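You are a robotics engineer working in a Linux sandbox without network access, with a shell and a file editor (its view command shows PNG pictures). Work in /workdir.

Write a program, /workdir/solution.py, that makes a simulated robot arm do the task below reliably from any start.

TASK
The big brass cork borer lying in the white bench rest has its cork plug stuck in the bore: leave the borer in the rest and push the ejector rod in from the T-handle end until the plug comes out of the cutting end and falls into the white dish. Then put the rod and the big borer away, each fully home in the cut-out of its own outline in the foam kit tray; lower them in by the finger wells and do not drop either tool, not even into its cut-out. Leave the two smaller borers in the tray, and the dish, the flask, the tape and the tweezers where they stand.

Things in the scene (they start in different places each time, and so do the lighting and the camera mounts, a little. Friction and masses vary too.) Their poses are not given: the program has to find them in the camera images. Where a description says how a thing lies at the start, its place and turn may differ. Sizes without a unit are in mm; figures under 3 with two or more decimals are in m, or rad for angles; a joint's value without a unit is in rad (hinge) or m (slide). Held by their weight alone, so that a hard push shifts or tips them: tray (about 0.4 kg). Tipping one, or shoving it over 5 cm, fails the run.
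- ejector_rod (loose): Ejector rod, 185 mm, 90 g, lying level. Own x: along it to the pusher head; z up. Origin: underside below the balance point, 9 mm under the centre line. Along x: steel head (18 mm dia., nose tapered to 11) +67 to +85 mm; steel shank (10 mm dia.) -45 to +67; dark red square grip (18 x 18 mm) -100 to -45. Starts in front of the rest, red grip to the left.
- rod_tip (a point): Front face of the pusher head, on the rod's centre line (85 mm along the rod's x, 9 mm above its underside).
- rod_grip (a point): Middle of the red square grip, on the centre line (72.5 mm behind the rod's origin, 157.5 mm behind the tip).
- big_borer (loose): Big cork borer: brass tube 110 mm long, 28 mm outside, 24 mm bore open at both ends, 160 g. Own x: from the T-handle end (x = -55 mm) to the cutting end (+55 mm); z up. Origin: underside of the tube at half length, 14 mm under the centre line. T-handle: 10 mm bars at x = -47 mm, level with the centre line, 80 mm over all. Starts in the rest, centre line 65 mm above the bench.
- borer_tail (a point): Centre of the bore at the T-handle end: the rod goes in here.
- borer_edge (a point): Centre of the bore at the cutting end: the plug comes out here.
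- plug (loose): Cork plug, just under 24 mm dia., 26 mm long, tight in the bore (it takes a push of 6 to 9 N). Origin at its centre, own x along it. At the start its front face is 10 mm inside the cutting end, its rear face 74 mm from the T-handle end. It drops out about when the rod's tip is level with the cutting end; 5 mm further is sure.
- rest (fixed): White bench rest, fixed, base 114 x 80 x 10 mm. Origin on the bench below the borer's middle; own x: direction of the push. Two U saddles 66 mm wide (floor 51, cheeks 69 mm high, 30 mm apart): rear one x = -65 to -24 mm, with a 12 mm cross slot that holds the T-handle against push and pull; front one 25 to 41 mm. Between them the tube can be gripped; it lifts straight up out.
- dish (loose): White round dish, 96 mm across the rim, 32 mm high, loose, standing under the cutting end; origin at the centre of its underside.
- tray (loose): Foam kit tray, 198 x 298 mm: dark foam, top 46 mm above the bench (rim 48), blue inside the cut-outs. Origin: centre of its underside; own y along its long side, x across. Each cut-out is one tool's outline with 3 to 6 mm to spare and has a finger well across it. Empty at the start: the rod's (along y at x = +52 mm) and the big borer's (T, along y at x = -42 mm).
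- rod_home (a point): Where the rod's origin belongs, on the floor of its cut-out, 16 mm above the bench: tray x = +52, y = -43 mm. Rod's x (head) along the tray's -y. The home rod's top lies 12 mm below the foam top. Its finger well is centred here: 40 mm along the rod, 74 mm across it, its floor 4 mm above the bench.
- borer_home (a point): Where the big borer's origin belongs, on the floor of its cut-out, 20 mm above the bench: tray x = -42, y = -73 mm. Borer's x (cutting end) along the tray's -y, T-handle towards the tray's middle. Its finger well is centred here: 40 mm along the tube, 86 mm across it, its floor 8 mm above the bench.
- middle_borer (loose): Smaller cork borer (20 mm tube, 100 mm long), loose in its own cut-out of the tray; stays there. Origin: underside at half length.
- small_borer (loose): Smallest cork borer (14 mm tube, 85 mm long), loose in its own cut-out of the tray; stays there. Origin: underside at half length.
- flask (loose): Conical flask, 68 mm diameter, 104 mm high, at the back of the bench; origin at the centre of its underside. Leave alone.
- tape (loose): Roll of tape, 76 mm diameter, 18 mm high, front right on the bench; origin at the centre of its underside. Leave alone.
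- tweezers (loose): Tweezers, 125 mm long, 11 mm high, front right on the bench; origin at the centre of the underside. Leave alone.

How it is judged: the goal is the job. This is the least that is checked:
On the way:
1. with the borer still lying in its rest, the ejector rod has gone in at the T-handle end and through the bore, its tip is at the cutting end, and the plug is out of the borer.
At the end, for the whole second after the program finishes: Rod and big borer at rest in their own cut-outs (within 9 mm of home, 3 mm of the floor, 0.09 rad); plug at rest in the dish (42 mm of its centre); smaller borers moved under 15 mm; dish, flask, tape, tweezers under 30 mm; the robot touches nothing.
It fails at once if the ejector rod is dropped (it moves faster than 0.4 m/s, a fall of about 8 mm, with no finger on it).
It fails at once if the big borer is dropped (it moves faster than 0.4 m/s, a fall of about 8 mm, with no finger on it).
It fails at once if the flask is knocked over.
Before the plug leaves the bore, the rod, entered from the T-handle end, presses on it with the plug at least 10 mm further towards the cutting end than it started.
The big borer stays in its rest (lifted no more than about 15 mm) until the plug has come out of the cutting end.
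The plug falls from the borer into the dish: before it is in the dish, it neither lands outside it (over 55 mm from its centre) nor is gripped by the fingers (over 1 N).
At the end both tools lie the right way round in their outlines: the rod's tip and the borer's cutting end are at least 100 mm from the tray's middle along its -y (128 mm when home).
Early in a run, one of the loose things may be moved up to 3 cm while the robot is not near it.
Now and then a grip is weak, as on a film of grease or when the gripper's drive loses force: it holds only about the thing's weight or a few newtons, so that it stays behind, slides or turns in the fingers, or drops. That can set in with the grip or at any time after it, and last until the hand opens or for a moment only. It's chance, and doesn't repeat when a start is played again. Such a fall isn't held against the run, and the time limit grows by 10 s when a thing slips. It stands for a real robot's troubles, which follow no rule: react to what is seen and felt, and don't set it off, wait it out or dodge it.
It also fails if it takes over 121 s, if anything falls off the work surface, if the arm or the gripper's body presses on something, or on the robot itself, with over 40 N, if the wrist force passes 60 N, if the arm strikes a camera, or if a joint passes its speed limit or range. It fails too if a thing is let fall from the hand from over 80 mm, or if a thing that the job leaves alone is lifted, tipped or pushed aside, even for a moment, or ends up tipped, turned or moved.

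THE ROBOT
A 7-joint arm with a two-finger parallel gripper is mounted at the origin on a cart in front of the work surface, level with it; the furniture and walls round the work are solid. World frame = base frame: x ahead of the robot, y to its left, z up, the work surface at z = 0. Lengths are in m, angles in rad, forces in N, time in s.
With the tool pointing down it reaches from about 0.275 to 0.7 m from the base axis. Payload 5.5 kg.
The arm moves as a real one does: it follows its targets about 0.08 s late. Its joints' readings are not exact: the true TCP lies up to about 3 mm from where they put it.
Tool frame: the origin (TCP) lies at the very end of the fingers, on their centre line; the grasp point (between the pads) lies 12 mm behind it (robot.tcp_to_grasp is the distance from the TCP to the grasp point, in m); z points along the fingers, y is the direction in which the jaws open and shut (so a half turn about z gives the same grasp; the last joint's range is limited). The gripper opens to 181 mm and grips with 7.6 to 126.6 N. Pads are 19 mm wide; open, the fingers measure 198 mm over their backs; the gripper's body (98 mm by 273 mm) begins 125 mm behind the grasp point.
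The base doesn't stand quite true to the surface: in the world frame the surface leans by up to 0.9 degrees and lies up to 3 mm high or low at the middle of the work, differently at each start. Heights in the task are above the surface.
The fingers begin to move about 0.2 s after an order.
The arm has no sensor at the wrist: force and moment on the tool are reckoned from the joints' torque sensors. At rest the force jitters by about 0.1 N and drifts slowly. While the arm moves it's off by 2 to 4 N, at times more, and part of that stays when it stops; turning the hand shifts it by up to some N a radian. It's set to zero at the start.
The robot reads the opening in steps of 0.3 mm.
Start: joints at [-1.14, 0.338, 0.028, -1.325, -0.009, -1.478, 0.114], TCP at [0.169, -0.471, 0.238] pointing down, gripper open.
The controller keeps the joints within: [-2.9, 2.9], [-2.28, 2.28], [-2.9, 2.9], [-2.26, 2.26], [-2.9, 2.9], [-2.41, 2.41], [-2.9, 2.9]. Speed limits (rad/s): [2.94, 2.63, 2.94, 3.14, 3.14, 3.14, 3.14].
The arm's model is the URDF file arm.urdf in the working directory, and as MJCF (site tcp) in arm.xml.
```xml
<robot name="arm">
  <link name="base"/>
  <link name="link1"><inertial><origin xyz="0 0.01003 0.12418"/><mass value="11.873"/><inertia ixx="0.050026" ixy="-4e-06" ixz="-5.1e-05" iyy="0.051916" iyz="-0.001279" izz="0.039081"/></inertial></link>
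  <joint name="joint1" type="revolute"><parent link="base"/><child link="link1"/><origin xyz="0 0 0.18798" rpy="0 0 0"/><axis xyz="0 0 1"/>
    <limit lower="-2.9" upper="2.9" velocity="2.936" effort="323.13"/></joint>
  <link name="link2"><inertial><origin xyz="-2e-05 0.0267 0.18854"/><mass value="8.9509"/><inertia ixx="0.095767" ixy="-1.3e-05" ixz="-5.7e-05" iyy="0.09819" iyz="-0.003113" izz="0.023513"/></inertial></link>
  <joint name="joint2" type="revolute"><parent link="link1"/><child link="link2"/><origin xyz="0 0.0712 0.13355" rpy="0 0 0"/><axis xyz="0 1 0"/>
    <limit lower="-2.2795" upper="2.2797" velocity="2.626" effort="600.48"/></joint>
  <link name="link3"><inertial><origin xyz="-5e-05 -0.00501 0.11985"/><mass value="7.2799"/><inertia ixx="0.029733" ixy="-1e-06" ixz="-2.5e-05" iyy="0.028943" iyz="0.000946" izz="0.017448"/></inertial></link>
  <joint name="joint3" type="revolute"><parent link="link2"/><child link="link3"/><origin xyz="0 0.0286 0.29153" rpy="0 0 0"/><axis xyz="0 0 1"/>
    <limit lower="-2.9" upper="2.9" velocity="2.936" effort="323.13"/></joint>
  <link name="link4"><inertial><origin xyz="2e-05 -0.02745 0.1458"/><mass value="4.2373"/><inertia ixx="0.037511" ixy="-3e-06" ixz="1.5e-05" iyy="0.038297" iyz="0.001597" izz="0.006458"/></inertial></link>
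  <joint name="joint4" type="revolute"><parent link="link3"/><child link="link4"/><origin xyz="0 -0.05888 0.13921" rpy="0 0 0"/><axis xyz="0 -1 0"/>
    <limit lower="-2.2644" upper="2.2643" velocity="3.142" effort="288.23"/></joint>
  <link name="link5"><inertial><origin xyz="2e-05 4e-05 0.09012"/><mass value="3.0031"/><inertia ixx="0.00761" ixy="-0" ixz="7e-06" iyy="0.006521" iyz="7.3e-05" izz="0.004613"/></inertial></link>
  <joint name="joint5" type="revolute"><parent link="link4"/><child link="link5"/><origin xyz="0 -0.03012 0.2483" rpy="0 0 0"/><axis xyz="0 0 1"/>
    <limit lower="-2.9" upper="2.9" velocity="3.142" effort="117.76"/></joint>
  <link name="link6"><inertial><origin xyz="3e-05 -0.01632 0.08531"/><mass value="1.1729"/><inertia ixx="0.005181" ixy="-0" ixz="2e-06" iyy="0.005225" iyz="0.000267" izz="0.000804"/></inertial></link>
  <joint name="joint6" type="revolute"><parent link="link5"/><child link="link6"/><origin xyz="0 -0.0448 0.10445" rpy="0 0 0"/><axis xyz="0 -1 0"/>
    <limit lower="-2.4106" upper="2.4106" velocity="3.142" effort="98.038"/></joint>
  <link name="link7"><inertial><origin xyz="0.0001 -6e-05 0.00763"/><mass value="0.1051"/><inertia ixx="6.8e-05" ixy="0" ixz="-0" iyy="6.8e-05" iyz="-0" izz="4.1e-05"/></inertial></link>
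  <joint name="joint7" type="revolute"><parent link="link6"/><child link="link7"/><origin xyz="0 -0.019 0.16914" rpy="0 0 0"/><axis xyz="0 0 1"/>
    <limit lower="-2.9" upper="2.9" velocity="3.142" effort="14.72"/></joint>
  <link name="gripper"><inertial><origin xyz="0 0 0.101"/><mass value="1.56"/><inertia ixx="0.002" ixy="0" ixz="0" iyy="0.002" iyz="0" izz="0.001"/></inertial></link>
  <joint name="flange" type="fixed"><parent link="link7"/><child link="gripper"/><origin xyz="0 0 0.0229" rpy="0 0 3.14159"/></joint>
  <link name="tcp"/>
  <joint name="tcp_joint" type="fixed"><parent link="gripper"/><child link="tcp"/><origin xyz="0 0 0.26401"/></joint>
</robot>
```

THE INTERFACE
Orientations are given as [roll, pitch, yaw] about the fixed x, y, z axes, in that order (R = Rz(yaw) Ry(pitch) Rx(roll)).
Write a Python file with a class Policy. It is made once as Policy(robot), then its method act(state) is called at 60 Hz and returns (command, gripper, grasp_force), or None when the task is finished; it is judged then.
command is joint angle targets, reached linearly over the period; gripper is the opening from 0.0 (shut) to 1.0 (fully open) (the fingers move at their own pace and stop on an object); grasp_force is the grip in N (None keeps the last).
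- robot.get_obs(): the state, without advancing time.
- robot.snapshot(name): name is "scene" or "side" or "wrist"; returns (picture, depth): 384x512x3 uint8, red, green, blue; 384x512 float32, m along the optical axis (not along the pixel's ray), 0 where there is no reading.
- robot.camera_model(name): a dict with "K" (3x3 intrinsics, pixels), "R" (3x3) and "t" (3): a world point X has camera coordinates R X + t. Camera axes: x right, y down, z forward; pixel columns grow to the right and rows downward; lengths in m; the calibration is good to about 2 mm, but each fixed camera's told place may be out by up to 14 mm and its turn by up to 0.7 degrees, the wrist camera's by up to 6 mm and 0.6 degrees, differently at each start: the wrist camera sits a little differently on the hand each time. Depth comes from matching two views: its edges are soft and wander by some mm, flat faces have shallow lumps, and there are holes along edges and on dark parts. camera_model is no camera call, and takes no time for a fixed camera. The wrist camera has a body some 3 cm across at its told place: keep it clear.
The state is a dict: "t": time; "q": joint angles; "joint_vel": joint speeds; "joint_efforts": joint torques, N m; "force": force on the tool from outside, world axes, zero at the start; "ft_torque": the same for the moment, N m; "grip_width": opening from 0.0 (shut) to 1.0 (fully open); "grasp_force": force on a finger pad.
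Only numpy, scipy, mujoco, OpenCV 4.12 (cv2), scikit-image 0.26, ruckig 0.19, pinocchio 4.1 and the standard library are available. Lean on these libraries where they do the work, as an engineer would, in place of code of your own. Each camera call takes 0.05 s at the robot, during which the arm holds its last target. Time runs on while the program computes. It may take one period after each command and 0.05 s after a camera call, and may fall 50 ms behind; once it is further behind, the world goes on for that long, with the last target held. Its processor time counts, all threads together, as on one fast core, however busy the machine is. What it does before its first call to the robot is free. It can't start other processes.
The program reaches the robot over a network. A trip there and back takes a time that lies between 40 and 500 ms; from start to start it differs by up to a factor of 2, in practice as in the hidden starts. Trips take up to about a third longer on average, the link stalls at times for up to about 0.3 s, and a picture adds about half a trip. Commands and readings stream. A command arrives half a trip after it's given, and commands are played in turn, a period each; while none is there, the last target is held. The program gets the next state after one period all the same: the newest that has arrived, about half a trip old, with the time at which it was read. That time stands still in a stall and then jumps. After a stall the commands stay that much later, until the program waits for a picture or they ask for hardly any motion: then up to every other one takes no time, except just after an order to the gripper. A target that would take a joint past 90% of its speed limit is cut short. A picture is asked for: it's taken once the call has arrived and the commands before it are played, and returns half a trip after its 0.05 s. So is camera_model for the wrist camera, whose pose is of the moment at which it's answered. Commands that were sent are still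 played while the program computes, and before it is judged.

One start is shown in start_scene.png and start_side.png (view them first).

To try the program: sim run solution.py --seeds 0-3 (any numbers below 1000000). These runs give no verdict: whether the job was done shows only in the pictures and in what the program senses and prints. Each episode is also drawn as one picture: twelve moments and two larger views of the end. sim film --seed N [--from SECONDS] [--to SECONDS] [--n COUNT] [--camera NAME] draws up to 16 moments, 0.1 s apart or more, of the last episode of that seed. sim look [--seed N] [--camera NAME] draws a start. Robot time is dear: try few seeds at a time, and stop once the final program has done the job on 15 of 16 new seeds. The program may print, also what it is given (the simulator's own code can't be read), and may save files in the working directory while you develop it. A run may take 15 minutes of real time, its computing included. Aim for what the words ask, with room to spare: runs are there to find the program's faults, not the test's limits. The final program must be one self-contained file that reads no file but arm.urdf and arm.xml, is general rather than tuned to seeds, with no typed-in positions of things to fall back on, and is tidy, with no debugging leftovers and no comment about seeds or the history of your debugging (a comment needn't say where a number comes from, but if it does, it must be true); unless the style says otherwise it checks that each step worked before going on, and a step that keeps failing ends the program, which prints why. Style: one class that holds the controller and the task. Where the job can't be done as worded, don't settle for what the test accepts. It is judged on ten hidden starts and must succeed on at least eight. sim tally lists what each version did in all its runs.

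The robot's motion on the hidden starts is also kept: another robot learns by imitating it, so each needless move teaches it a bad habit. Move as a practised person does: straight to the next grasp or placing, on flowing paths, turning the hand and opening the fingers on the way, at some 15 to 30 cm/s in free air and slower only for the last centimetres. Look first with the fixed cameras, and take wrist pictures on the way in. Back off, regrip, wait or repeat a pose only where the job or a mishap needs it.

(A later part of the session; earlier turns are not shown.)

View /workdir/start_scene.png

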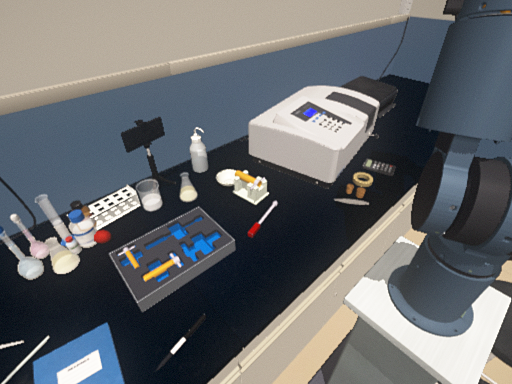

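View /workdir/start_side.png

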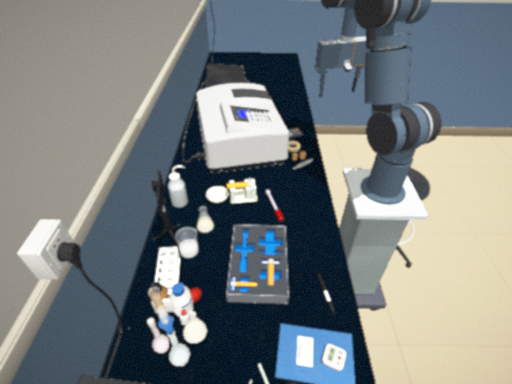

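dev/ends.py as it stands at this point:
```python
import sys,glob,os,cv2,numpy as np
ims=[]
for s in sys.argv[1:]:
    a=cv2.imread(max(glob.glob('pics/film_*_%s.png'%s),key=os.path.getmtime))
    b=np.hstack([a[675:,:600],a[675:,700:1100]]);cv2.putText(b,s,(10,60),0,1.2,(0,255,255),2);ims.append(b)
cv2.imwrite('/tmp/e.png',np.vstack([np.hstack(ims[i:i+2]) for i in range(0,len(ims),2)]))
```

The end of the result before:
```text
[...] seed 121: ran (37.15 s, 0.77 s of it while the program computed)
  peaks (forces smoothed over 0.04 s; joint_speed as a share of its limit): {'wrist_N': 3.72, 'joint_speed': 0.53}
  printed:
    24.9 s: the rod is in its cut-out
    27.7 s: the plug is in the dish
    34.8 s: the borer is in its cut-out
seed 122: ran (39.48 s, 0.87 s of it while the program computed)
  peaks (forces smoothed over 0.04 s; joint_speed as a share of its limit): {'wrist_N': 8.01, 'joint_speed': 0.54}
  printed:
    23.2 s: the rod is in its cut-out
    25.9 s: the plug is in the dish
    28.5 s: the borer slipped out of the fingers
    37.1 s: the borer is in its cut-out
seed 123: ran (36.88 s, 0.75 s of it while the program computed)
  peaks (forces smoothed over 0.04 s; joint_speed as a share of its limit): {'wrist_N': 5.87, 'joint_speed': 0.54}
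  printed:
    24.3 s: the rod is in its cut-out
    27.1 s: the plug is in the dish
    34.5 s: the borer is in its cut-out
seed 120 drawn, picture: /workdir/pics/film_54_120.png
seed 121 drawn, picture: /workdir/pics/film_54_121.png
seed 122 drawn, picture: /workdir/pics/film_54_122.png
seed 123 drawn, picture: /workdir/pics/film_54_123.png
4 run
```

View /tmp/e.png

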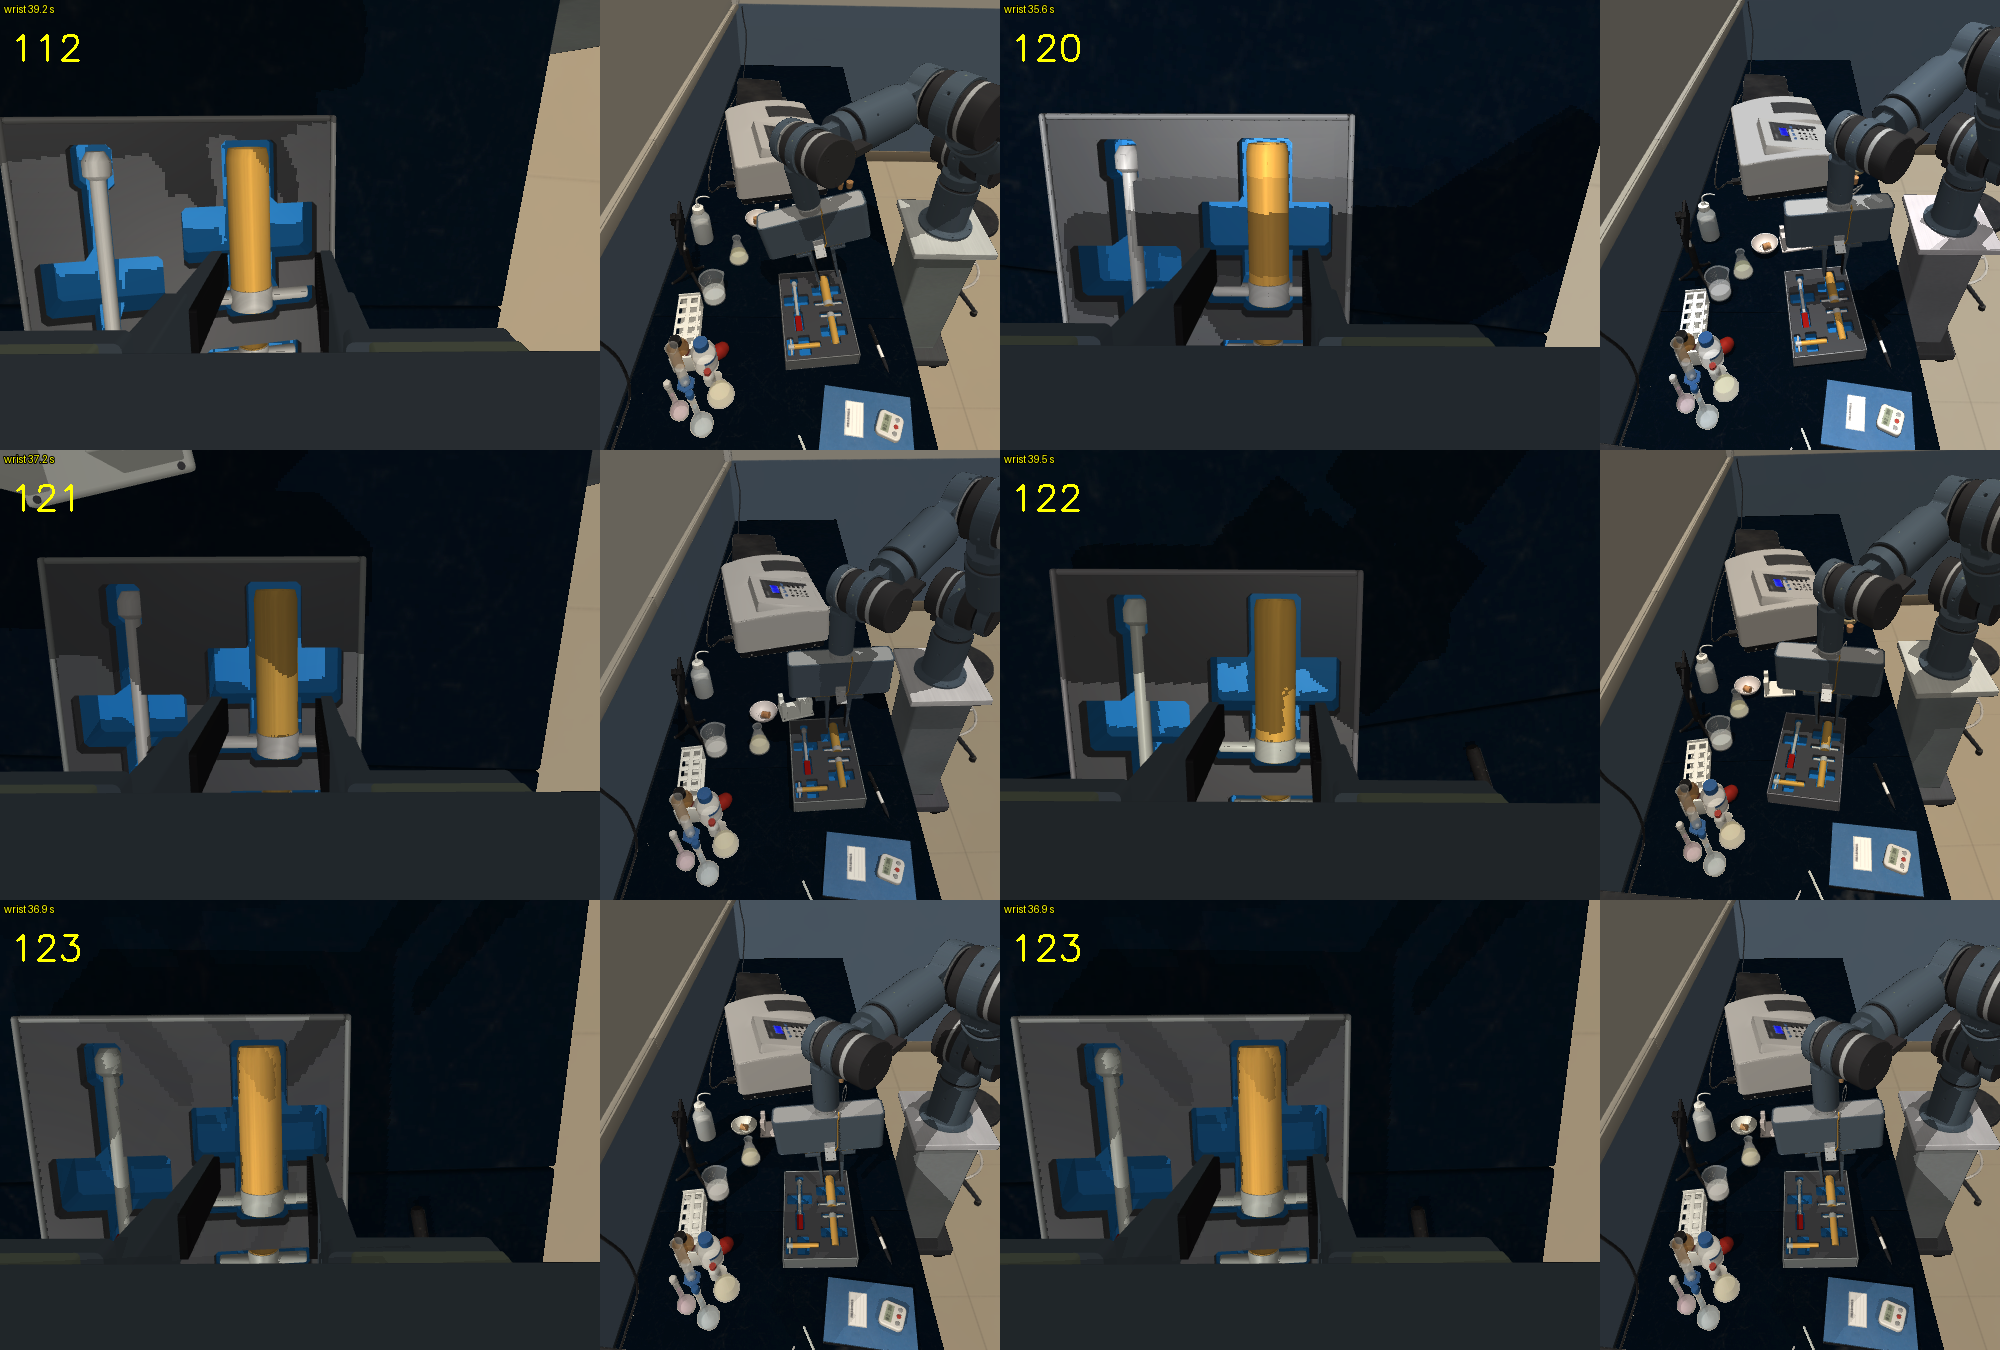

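```bash
cd /workdir && sim film --seed 112 --from 7.4 --to 13.4 --n 16 --camera wrist
```

```bash
cd /workdir && cp $(ls -t pics/part_*_112.png | head -1) /tmp/z.png; sim tally | tail -12
```

View /tmp/z.png

```text
picture: /workdir/pics/part_12_112.png
```

```text
version 9, dev/run.py: 6 runs, on seeds 10-15; peak wrist force 16 N, highest fall 26 mm, largest shift of a thing to be left alone 0 mm
version 10, dev/run.py: 1 runs, on seeds 16; peak wrist force 5 N, highest fall 29 mm, largest shift of a thing to be left alone 0 mm
version 11, dev/run.py: 1 runs, on seeds 17; peak wrist force 16 N, highest fall 30 mm, largest shift of a thing to be left alone 0 mm
version 12, dev/run.py: 1 runs, on seeds 18; peak wrist force 4 N, highest fall 19 mm, largest shift of a thing to be left alone 0 mm
version 13, dev/run.py: 1 runs, on seeds 18; peak wrist force 42 N, highest fall 21 mm, largest shift of a thing to be left alone 0 mm
version 14, solution.py: 4 runs, on seeds 100-103; peak wrist force 34 N, highest fall 24 mm, largest shift of a thing to be left alone 0 mm
version 15, dev/run.py: 1 runs, on seeds 100; peak wrist force 4 N, highest fall 25 mm, largest shift of a thing to be left alone 0 mm
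version 16, solution.py: 12 runs, on seeds 104-115; peak wrist force 44 N, highest fall 24 mm, largest shift of a thing to be left alone 0 mm
version 17, dev/run.py: 2 runs, on seeds 108-109; peak wrist force 6 N, highest fall 23 mm, largest shift of a thing to be left alone 0 mm
version 18, dev/run.py: 1 runs, on seeds 112; peak wrist force 60 N, highest fall 15 mm, largest shift of a thing to be left alone 0 mm
version 19, dev/run.py: 1 runs, on seeds 112; peak wrist force 34 N, highest fall 20 mm, largest shift of a thing to be left alone 0 mm
version 20, solution.py as it stands: 5 runs, on seeds 112,120-123; peak wrist force 28 N, highest fall 26 mm, largest shift of a thing to be left alone 0 mm
```

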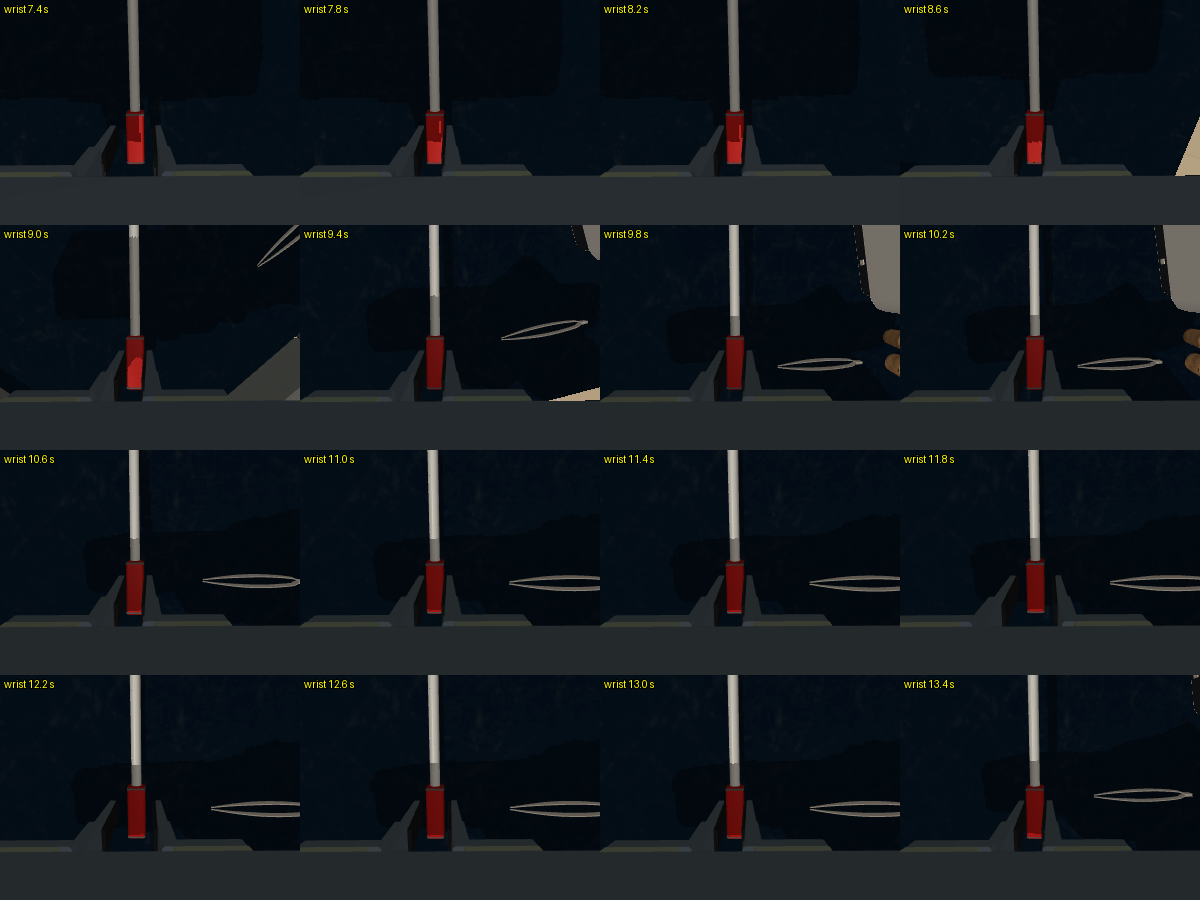

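```bash
cd /workdir && sim run solution.py --seeds 124-127 && python dev/ends.py 124 125 126 127
```

View /tmp/e.png

```text
seed 124: ran (36.94 s, 0.69 s of it while the program computed)
  peaks (forces smoothed over 0.04 s; joint_speed as a share of its limit): {'wrist_N': 6.13, 'joint_speed': 0.54}
  printed:
    24.2 s: the rod is in its cut-out
    27.2 s: the plug is in the dish
    34.5 s: the borer is in its cut-out
seed 125: ran (35.82 s, 0.83 s of it while the program computed)
  peaks (forces smoothed over 0.04 s; joint_speed as a share of its limit): {'wrist_N': 4.49, 'joint_speed': 0.53}
  printed:
    23.8 s: the rod is in its cut-out
    26.4 s: the plug is in the dish
    33.4 s: the borer is in its cut-out
seed 126: ran (34.57 s, 0.79 s of it while the program computed)
  peaks (forces smoothed over 0.04 s; joint_speed as a share of its limit): {'wrist_N': 4.43, 'joint_speed': 0.54}
  printed:
    22.9 s: the rod is in its cut-out
    25.5 s: the plug is in the dish
    32.3 s: the borer is in its cut-out
seed 127: ran (36.25 s, 0.97 s of it while the program computed)
  peaks (forces smoothed over 0.04 s; joint_speed as a share of its limit): {'wrist_N': 4.78, 'joint_speed': 0.54}
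  printed:
    24.3 s: the rod is in its cut-out
    27.0 s: the plug is in the dish
    33.9 s: the borer is in its cut-out
seed 124 drawn, picture: /workdir/pics/film_58_124.png
seed 125 drawn, picture: /workdir/pics/film_58_125.png
seed 126 drawn, picture: /workdir/pics/film_58_126.png
seed 127 drawn, picture: /workdir/pics/film_58_127.png
4 run
```

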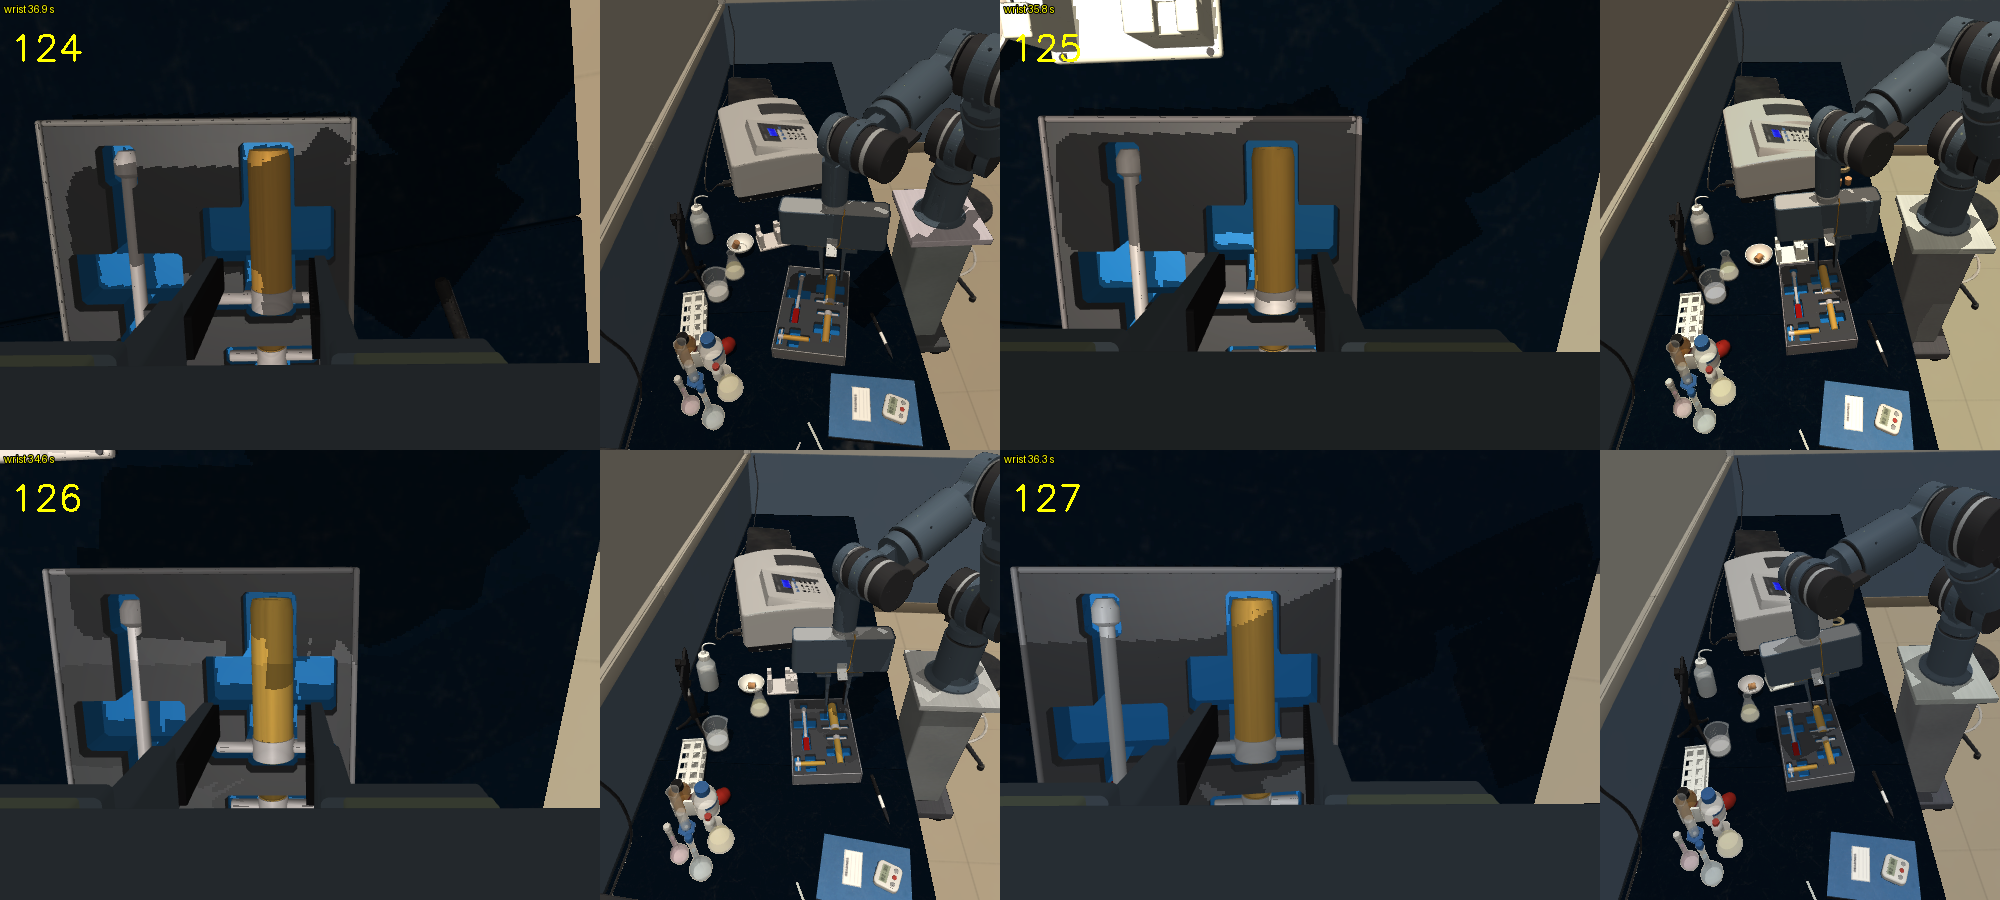

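```bash
cd /workdir && sim run solution.py --seeds 128-131 && python dev/ends.py 128 129 130 131
```

View /tmp/e.png

```text
seed 128: ran (37.08 s, 0.9 s of it while the program computed)
  peaks (forces smoothed over 0.04 s; joint_speed as a share of its limit): {'wrist_N': 10.68, 'joint_speed': 0.53}
  printed:
    23.9 s: the rod is in its cut-out
    26.9 s: the plug is in the dish
    34.5 s: the borer is in its cut-out
seed 129: ran (35.43 s, 0.83 s of it while the program computed)
  peaks (forces smoothed over 0.04 s; joint_speed as a share of its limit): {'wrist_N': 4.74, 'joint_speed': 0.51}
  printed:
    23.2 s: the rod is in its cut-out
    25.9 s: the plug is in the dish
    33.1 s: the borer is in its cut-out
seed 130: ran (34.25 s, 0.75 s of it while the program computed)
  peaks (forces smoothed over 0.04 s; joint_speed as a share of its limit): {'wrist_N': 15.48, 'joint_speed': 0.53}
  printed:
    22.6 s: the rod is in its cut-out
    25.2 s: the plug is in the dish
    32.0 s: the borer is in its cut-out
seed 131: ran (34.94 s, 0.88 s of it while the program computed)
  peaks (forces smoothed over 0.04 s; joint_speed as a share of its limit): {'wrist_N': 4.02, 'joint_speed': 0.54}
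  printed:
    23.1 s: the rod is in its cut-out
    25.7 s: the plug is in the dish
    32.6 s: the borer is in its cut-out
seed 128 drawn, picture: /workdir/pics/film_62_128.png
seed 129 drawn, picture: /workdir/pics/film_62_129.png
seed 130 drawn, picture: /workdir/pics/film_62_130.png
seed 131 drawn, picture: /workdir/pics/film_62_131.png
4 run
```

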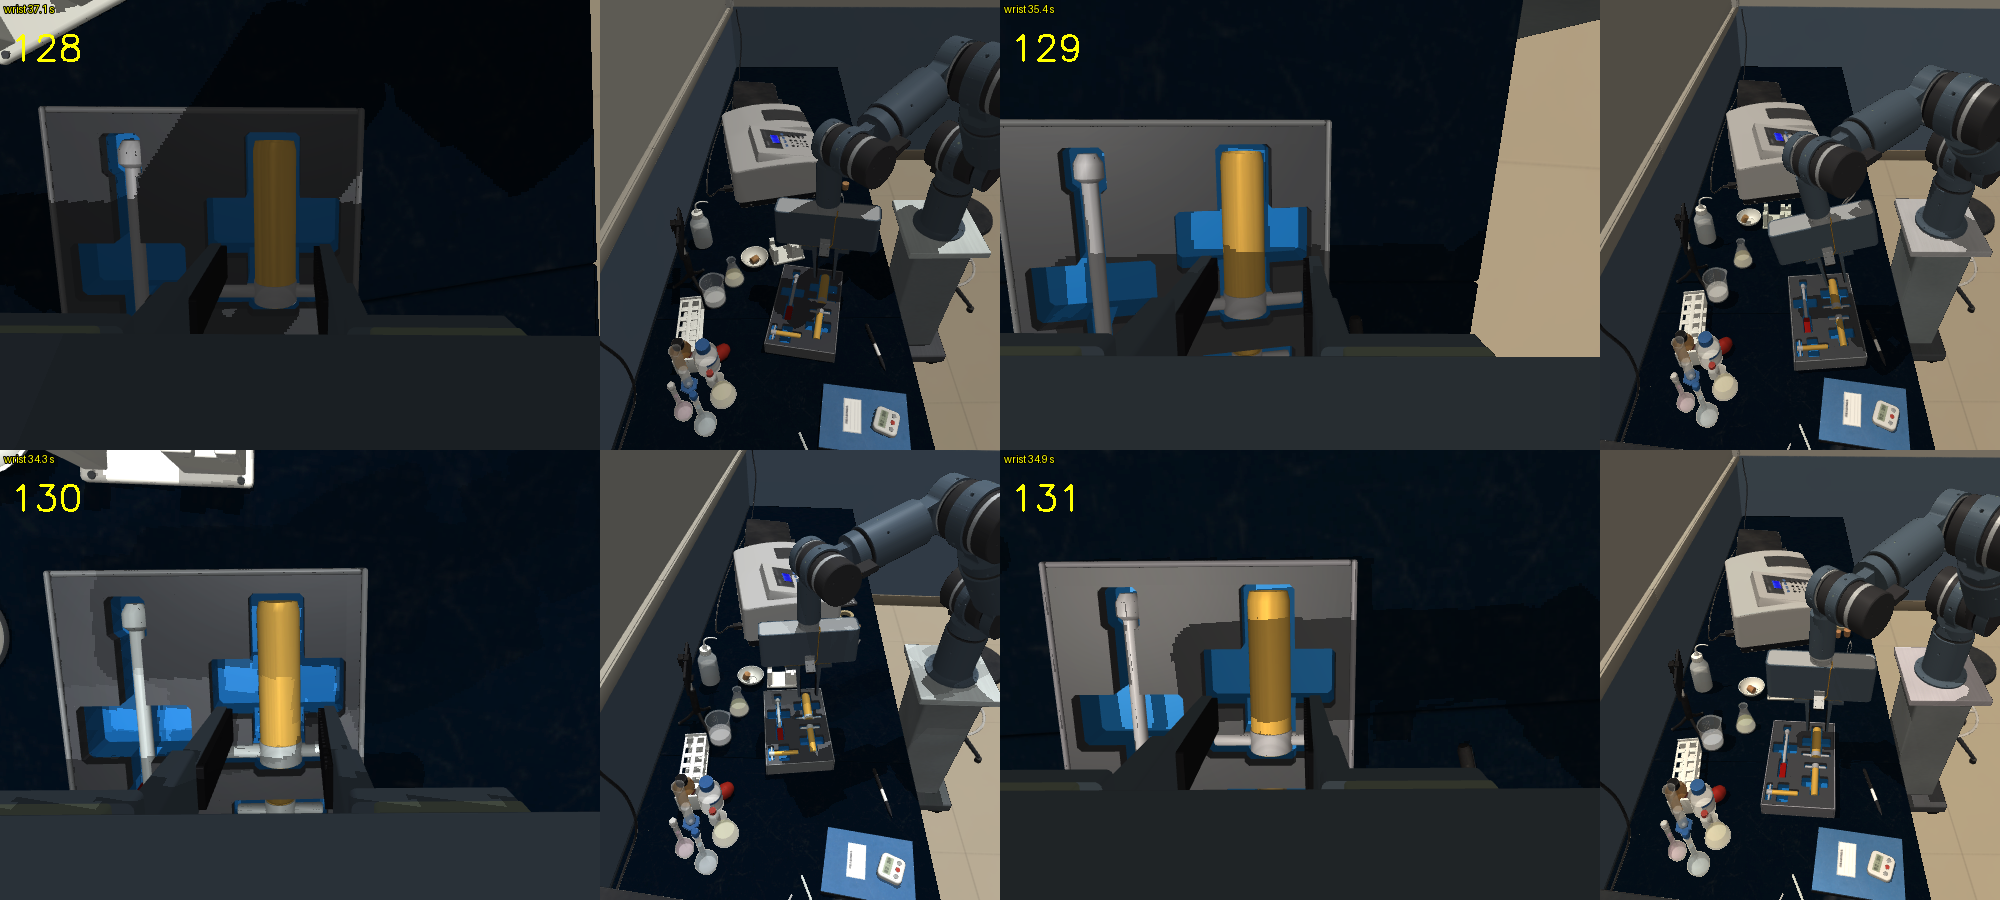

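```bash
cd /workdir && sim run solution.py --seeds 132-135 && python dev/ends.py 132 133 134 135; sim tally | tail -2; grep -nE "print|open\(|seed|pickle" solution.py; wc -l solution.py
```

View /tmp/e.png

```text
seed 132: ran (41.71 s, 0.87 s of it while the program computed)
  peaks (forces smoothed over 0.04 s; joint_speed as a share of its limit): {'wrist_N': 4.87, 'joint_speed': 0.53}
  printed:
    19.5 s: the rod slipped out of the fingers
    29.1 s: the rod is in its cut-out
    32.1 s: the plug is in the dish
    39.3 s: the borer is in its cut-out
seed 133: ran (36.04 s, 0.89 s of it while the program computed)
  peaks (forces smoothed over 0.04 s; joint_speed as a share of its limit): {'wrist_N': 4.21, 'joint_speed': 0.53}
  printed:
    23.7 s: the rod is in its cut-out
    26.6 s: the plug is in the dish
    33.6 s: the borer is in its cut-out
seed 134: ran (37.54 s, 0.92 s of it while the program computed)
  peaks (forces smoothed over 0.04 s; joint_speed as a share of its limit): {'wrist_N': 4.49, 'joint_speed': 0.54}
  printed:
    25.0 s: the rod is in its cut-out
    27.9 s: the plug is in the dish
    35.2 s: the borer is in its cut-out
seed 135: ran (36.42 s, 0.85 s of it while the program computed)
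  peaks (forces smoothed over 0.04 s; joint_speed as a share of its limit): {'wrist_N': 4.18, 'joint_speed': 0.54}
  printed:
    24.1 s: the rod is in its cut-out
    26.9 s: the plug is in the dish
    34.0 s: the borer is in its cut-out
seed 132 drawn, picture: /workdir/pics/film_66_132.png
seed 133 drawn, picture: /workdir/pics/film_66_133.png
seed 134 drawn, picture: /workdir/pics/film_66_134.png
seed 135 drawn, picture: /workdir/pics/film_66_135.png
4 run
version 19, dev/run.py: 1 runs, on seeds 112; peak wrist force 34 N, highest fall 20 mm, largest shift of a thing to be left alone 0 mm
version 20, solution.py as it stands: 17 runs, on seeds 112,120-135; peak wrist force 28 N, highest fall 26 mm, largest shift of a thing to be left alone 0 mm
107:        print(f"{self.state['t']:.1f} s: {news}")
1125 solution.py
```

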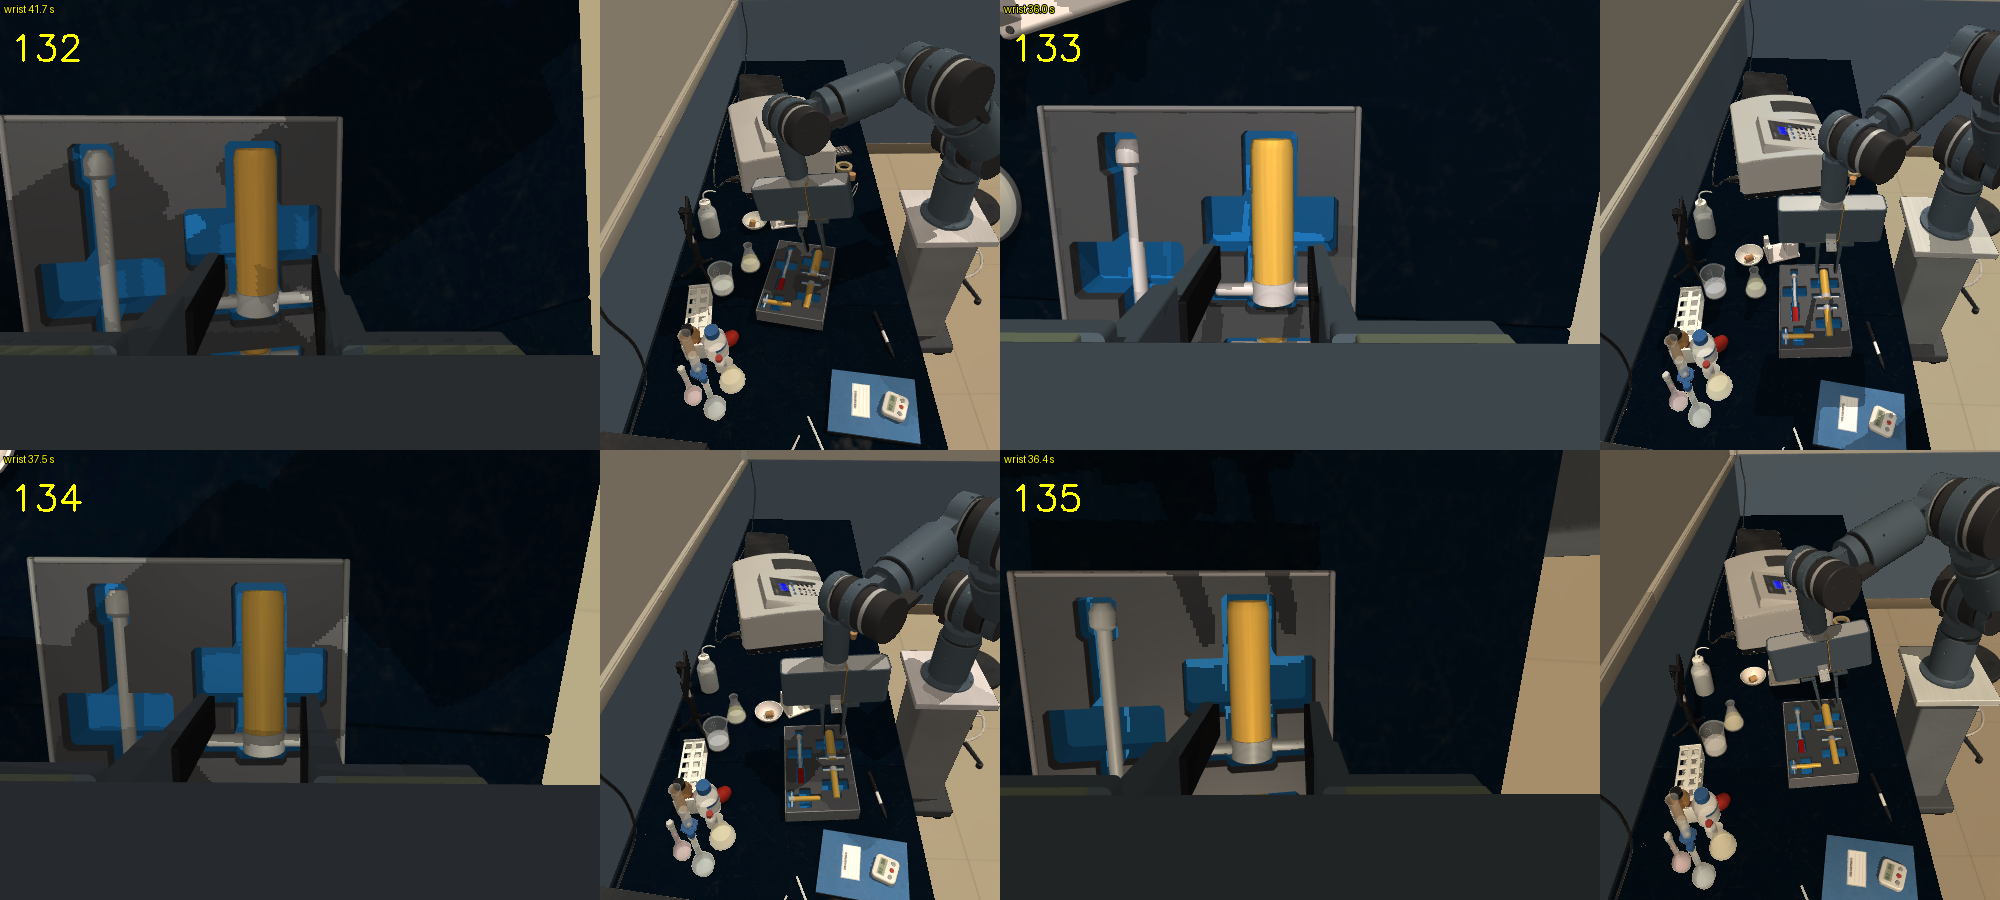

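```bash
cd /workdir && sim film --seed 132 --from 18.7 --to 20.1 --n 8 --camera wrist; sim film --seed 122 --from 27.7 --to 29.1 --n 8 --camera wrist; python - <<'E'
import cv2,glob,os,numpy as np
cv2.imwrite('/tmp/z.png',np.vstack([cv2.imread(max(glob.glob('pics/part_*_%d.png'%s),key=os.path.getmtime)) for s in(132,122)]))
E
```

View /tmp/z.png

```text
picture: /workdir/pics/part_13_132.png
picture: /workdir/pics/part_14_122.png
```

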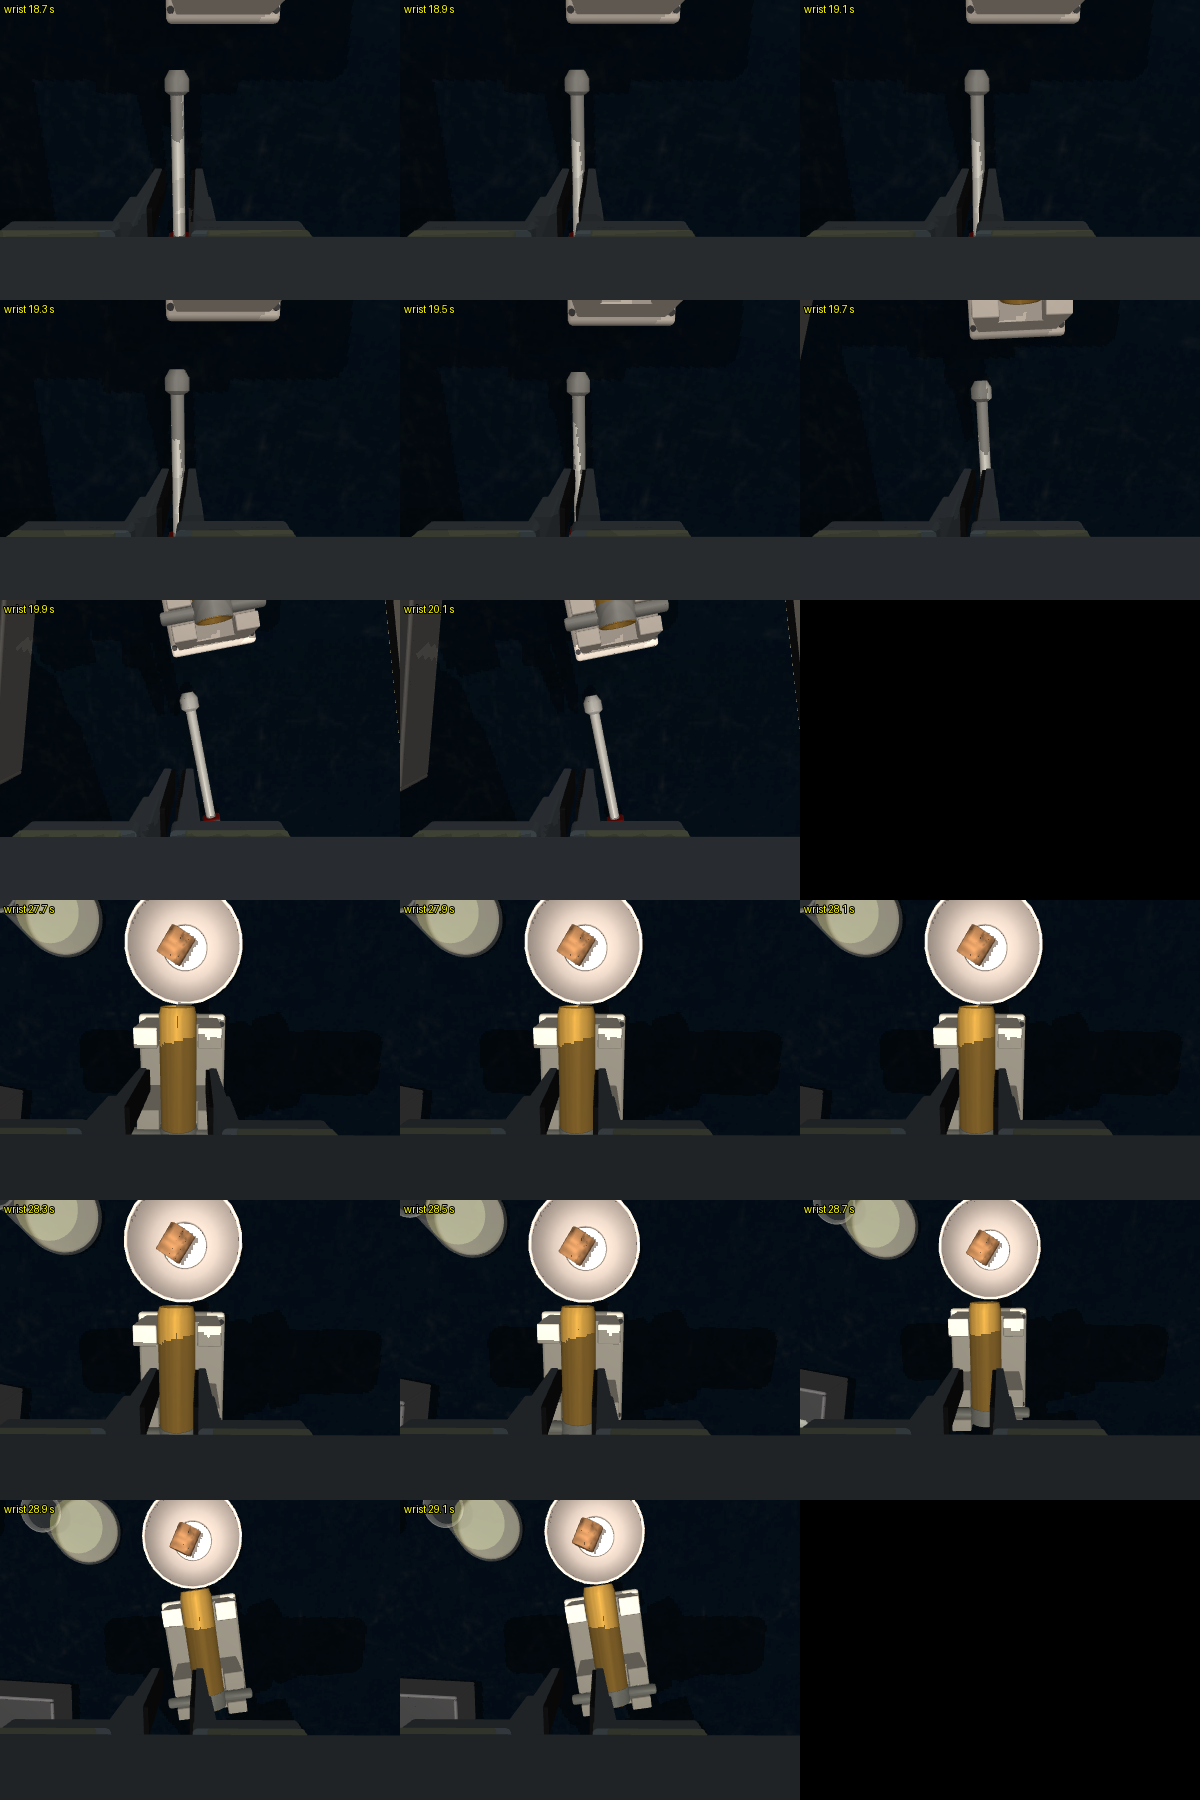

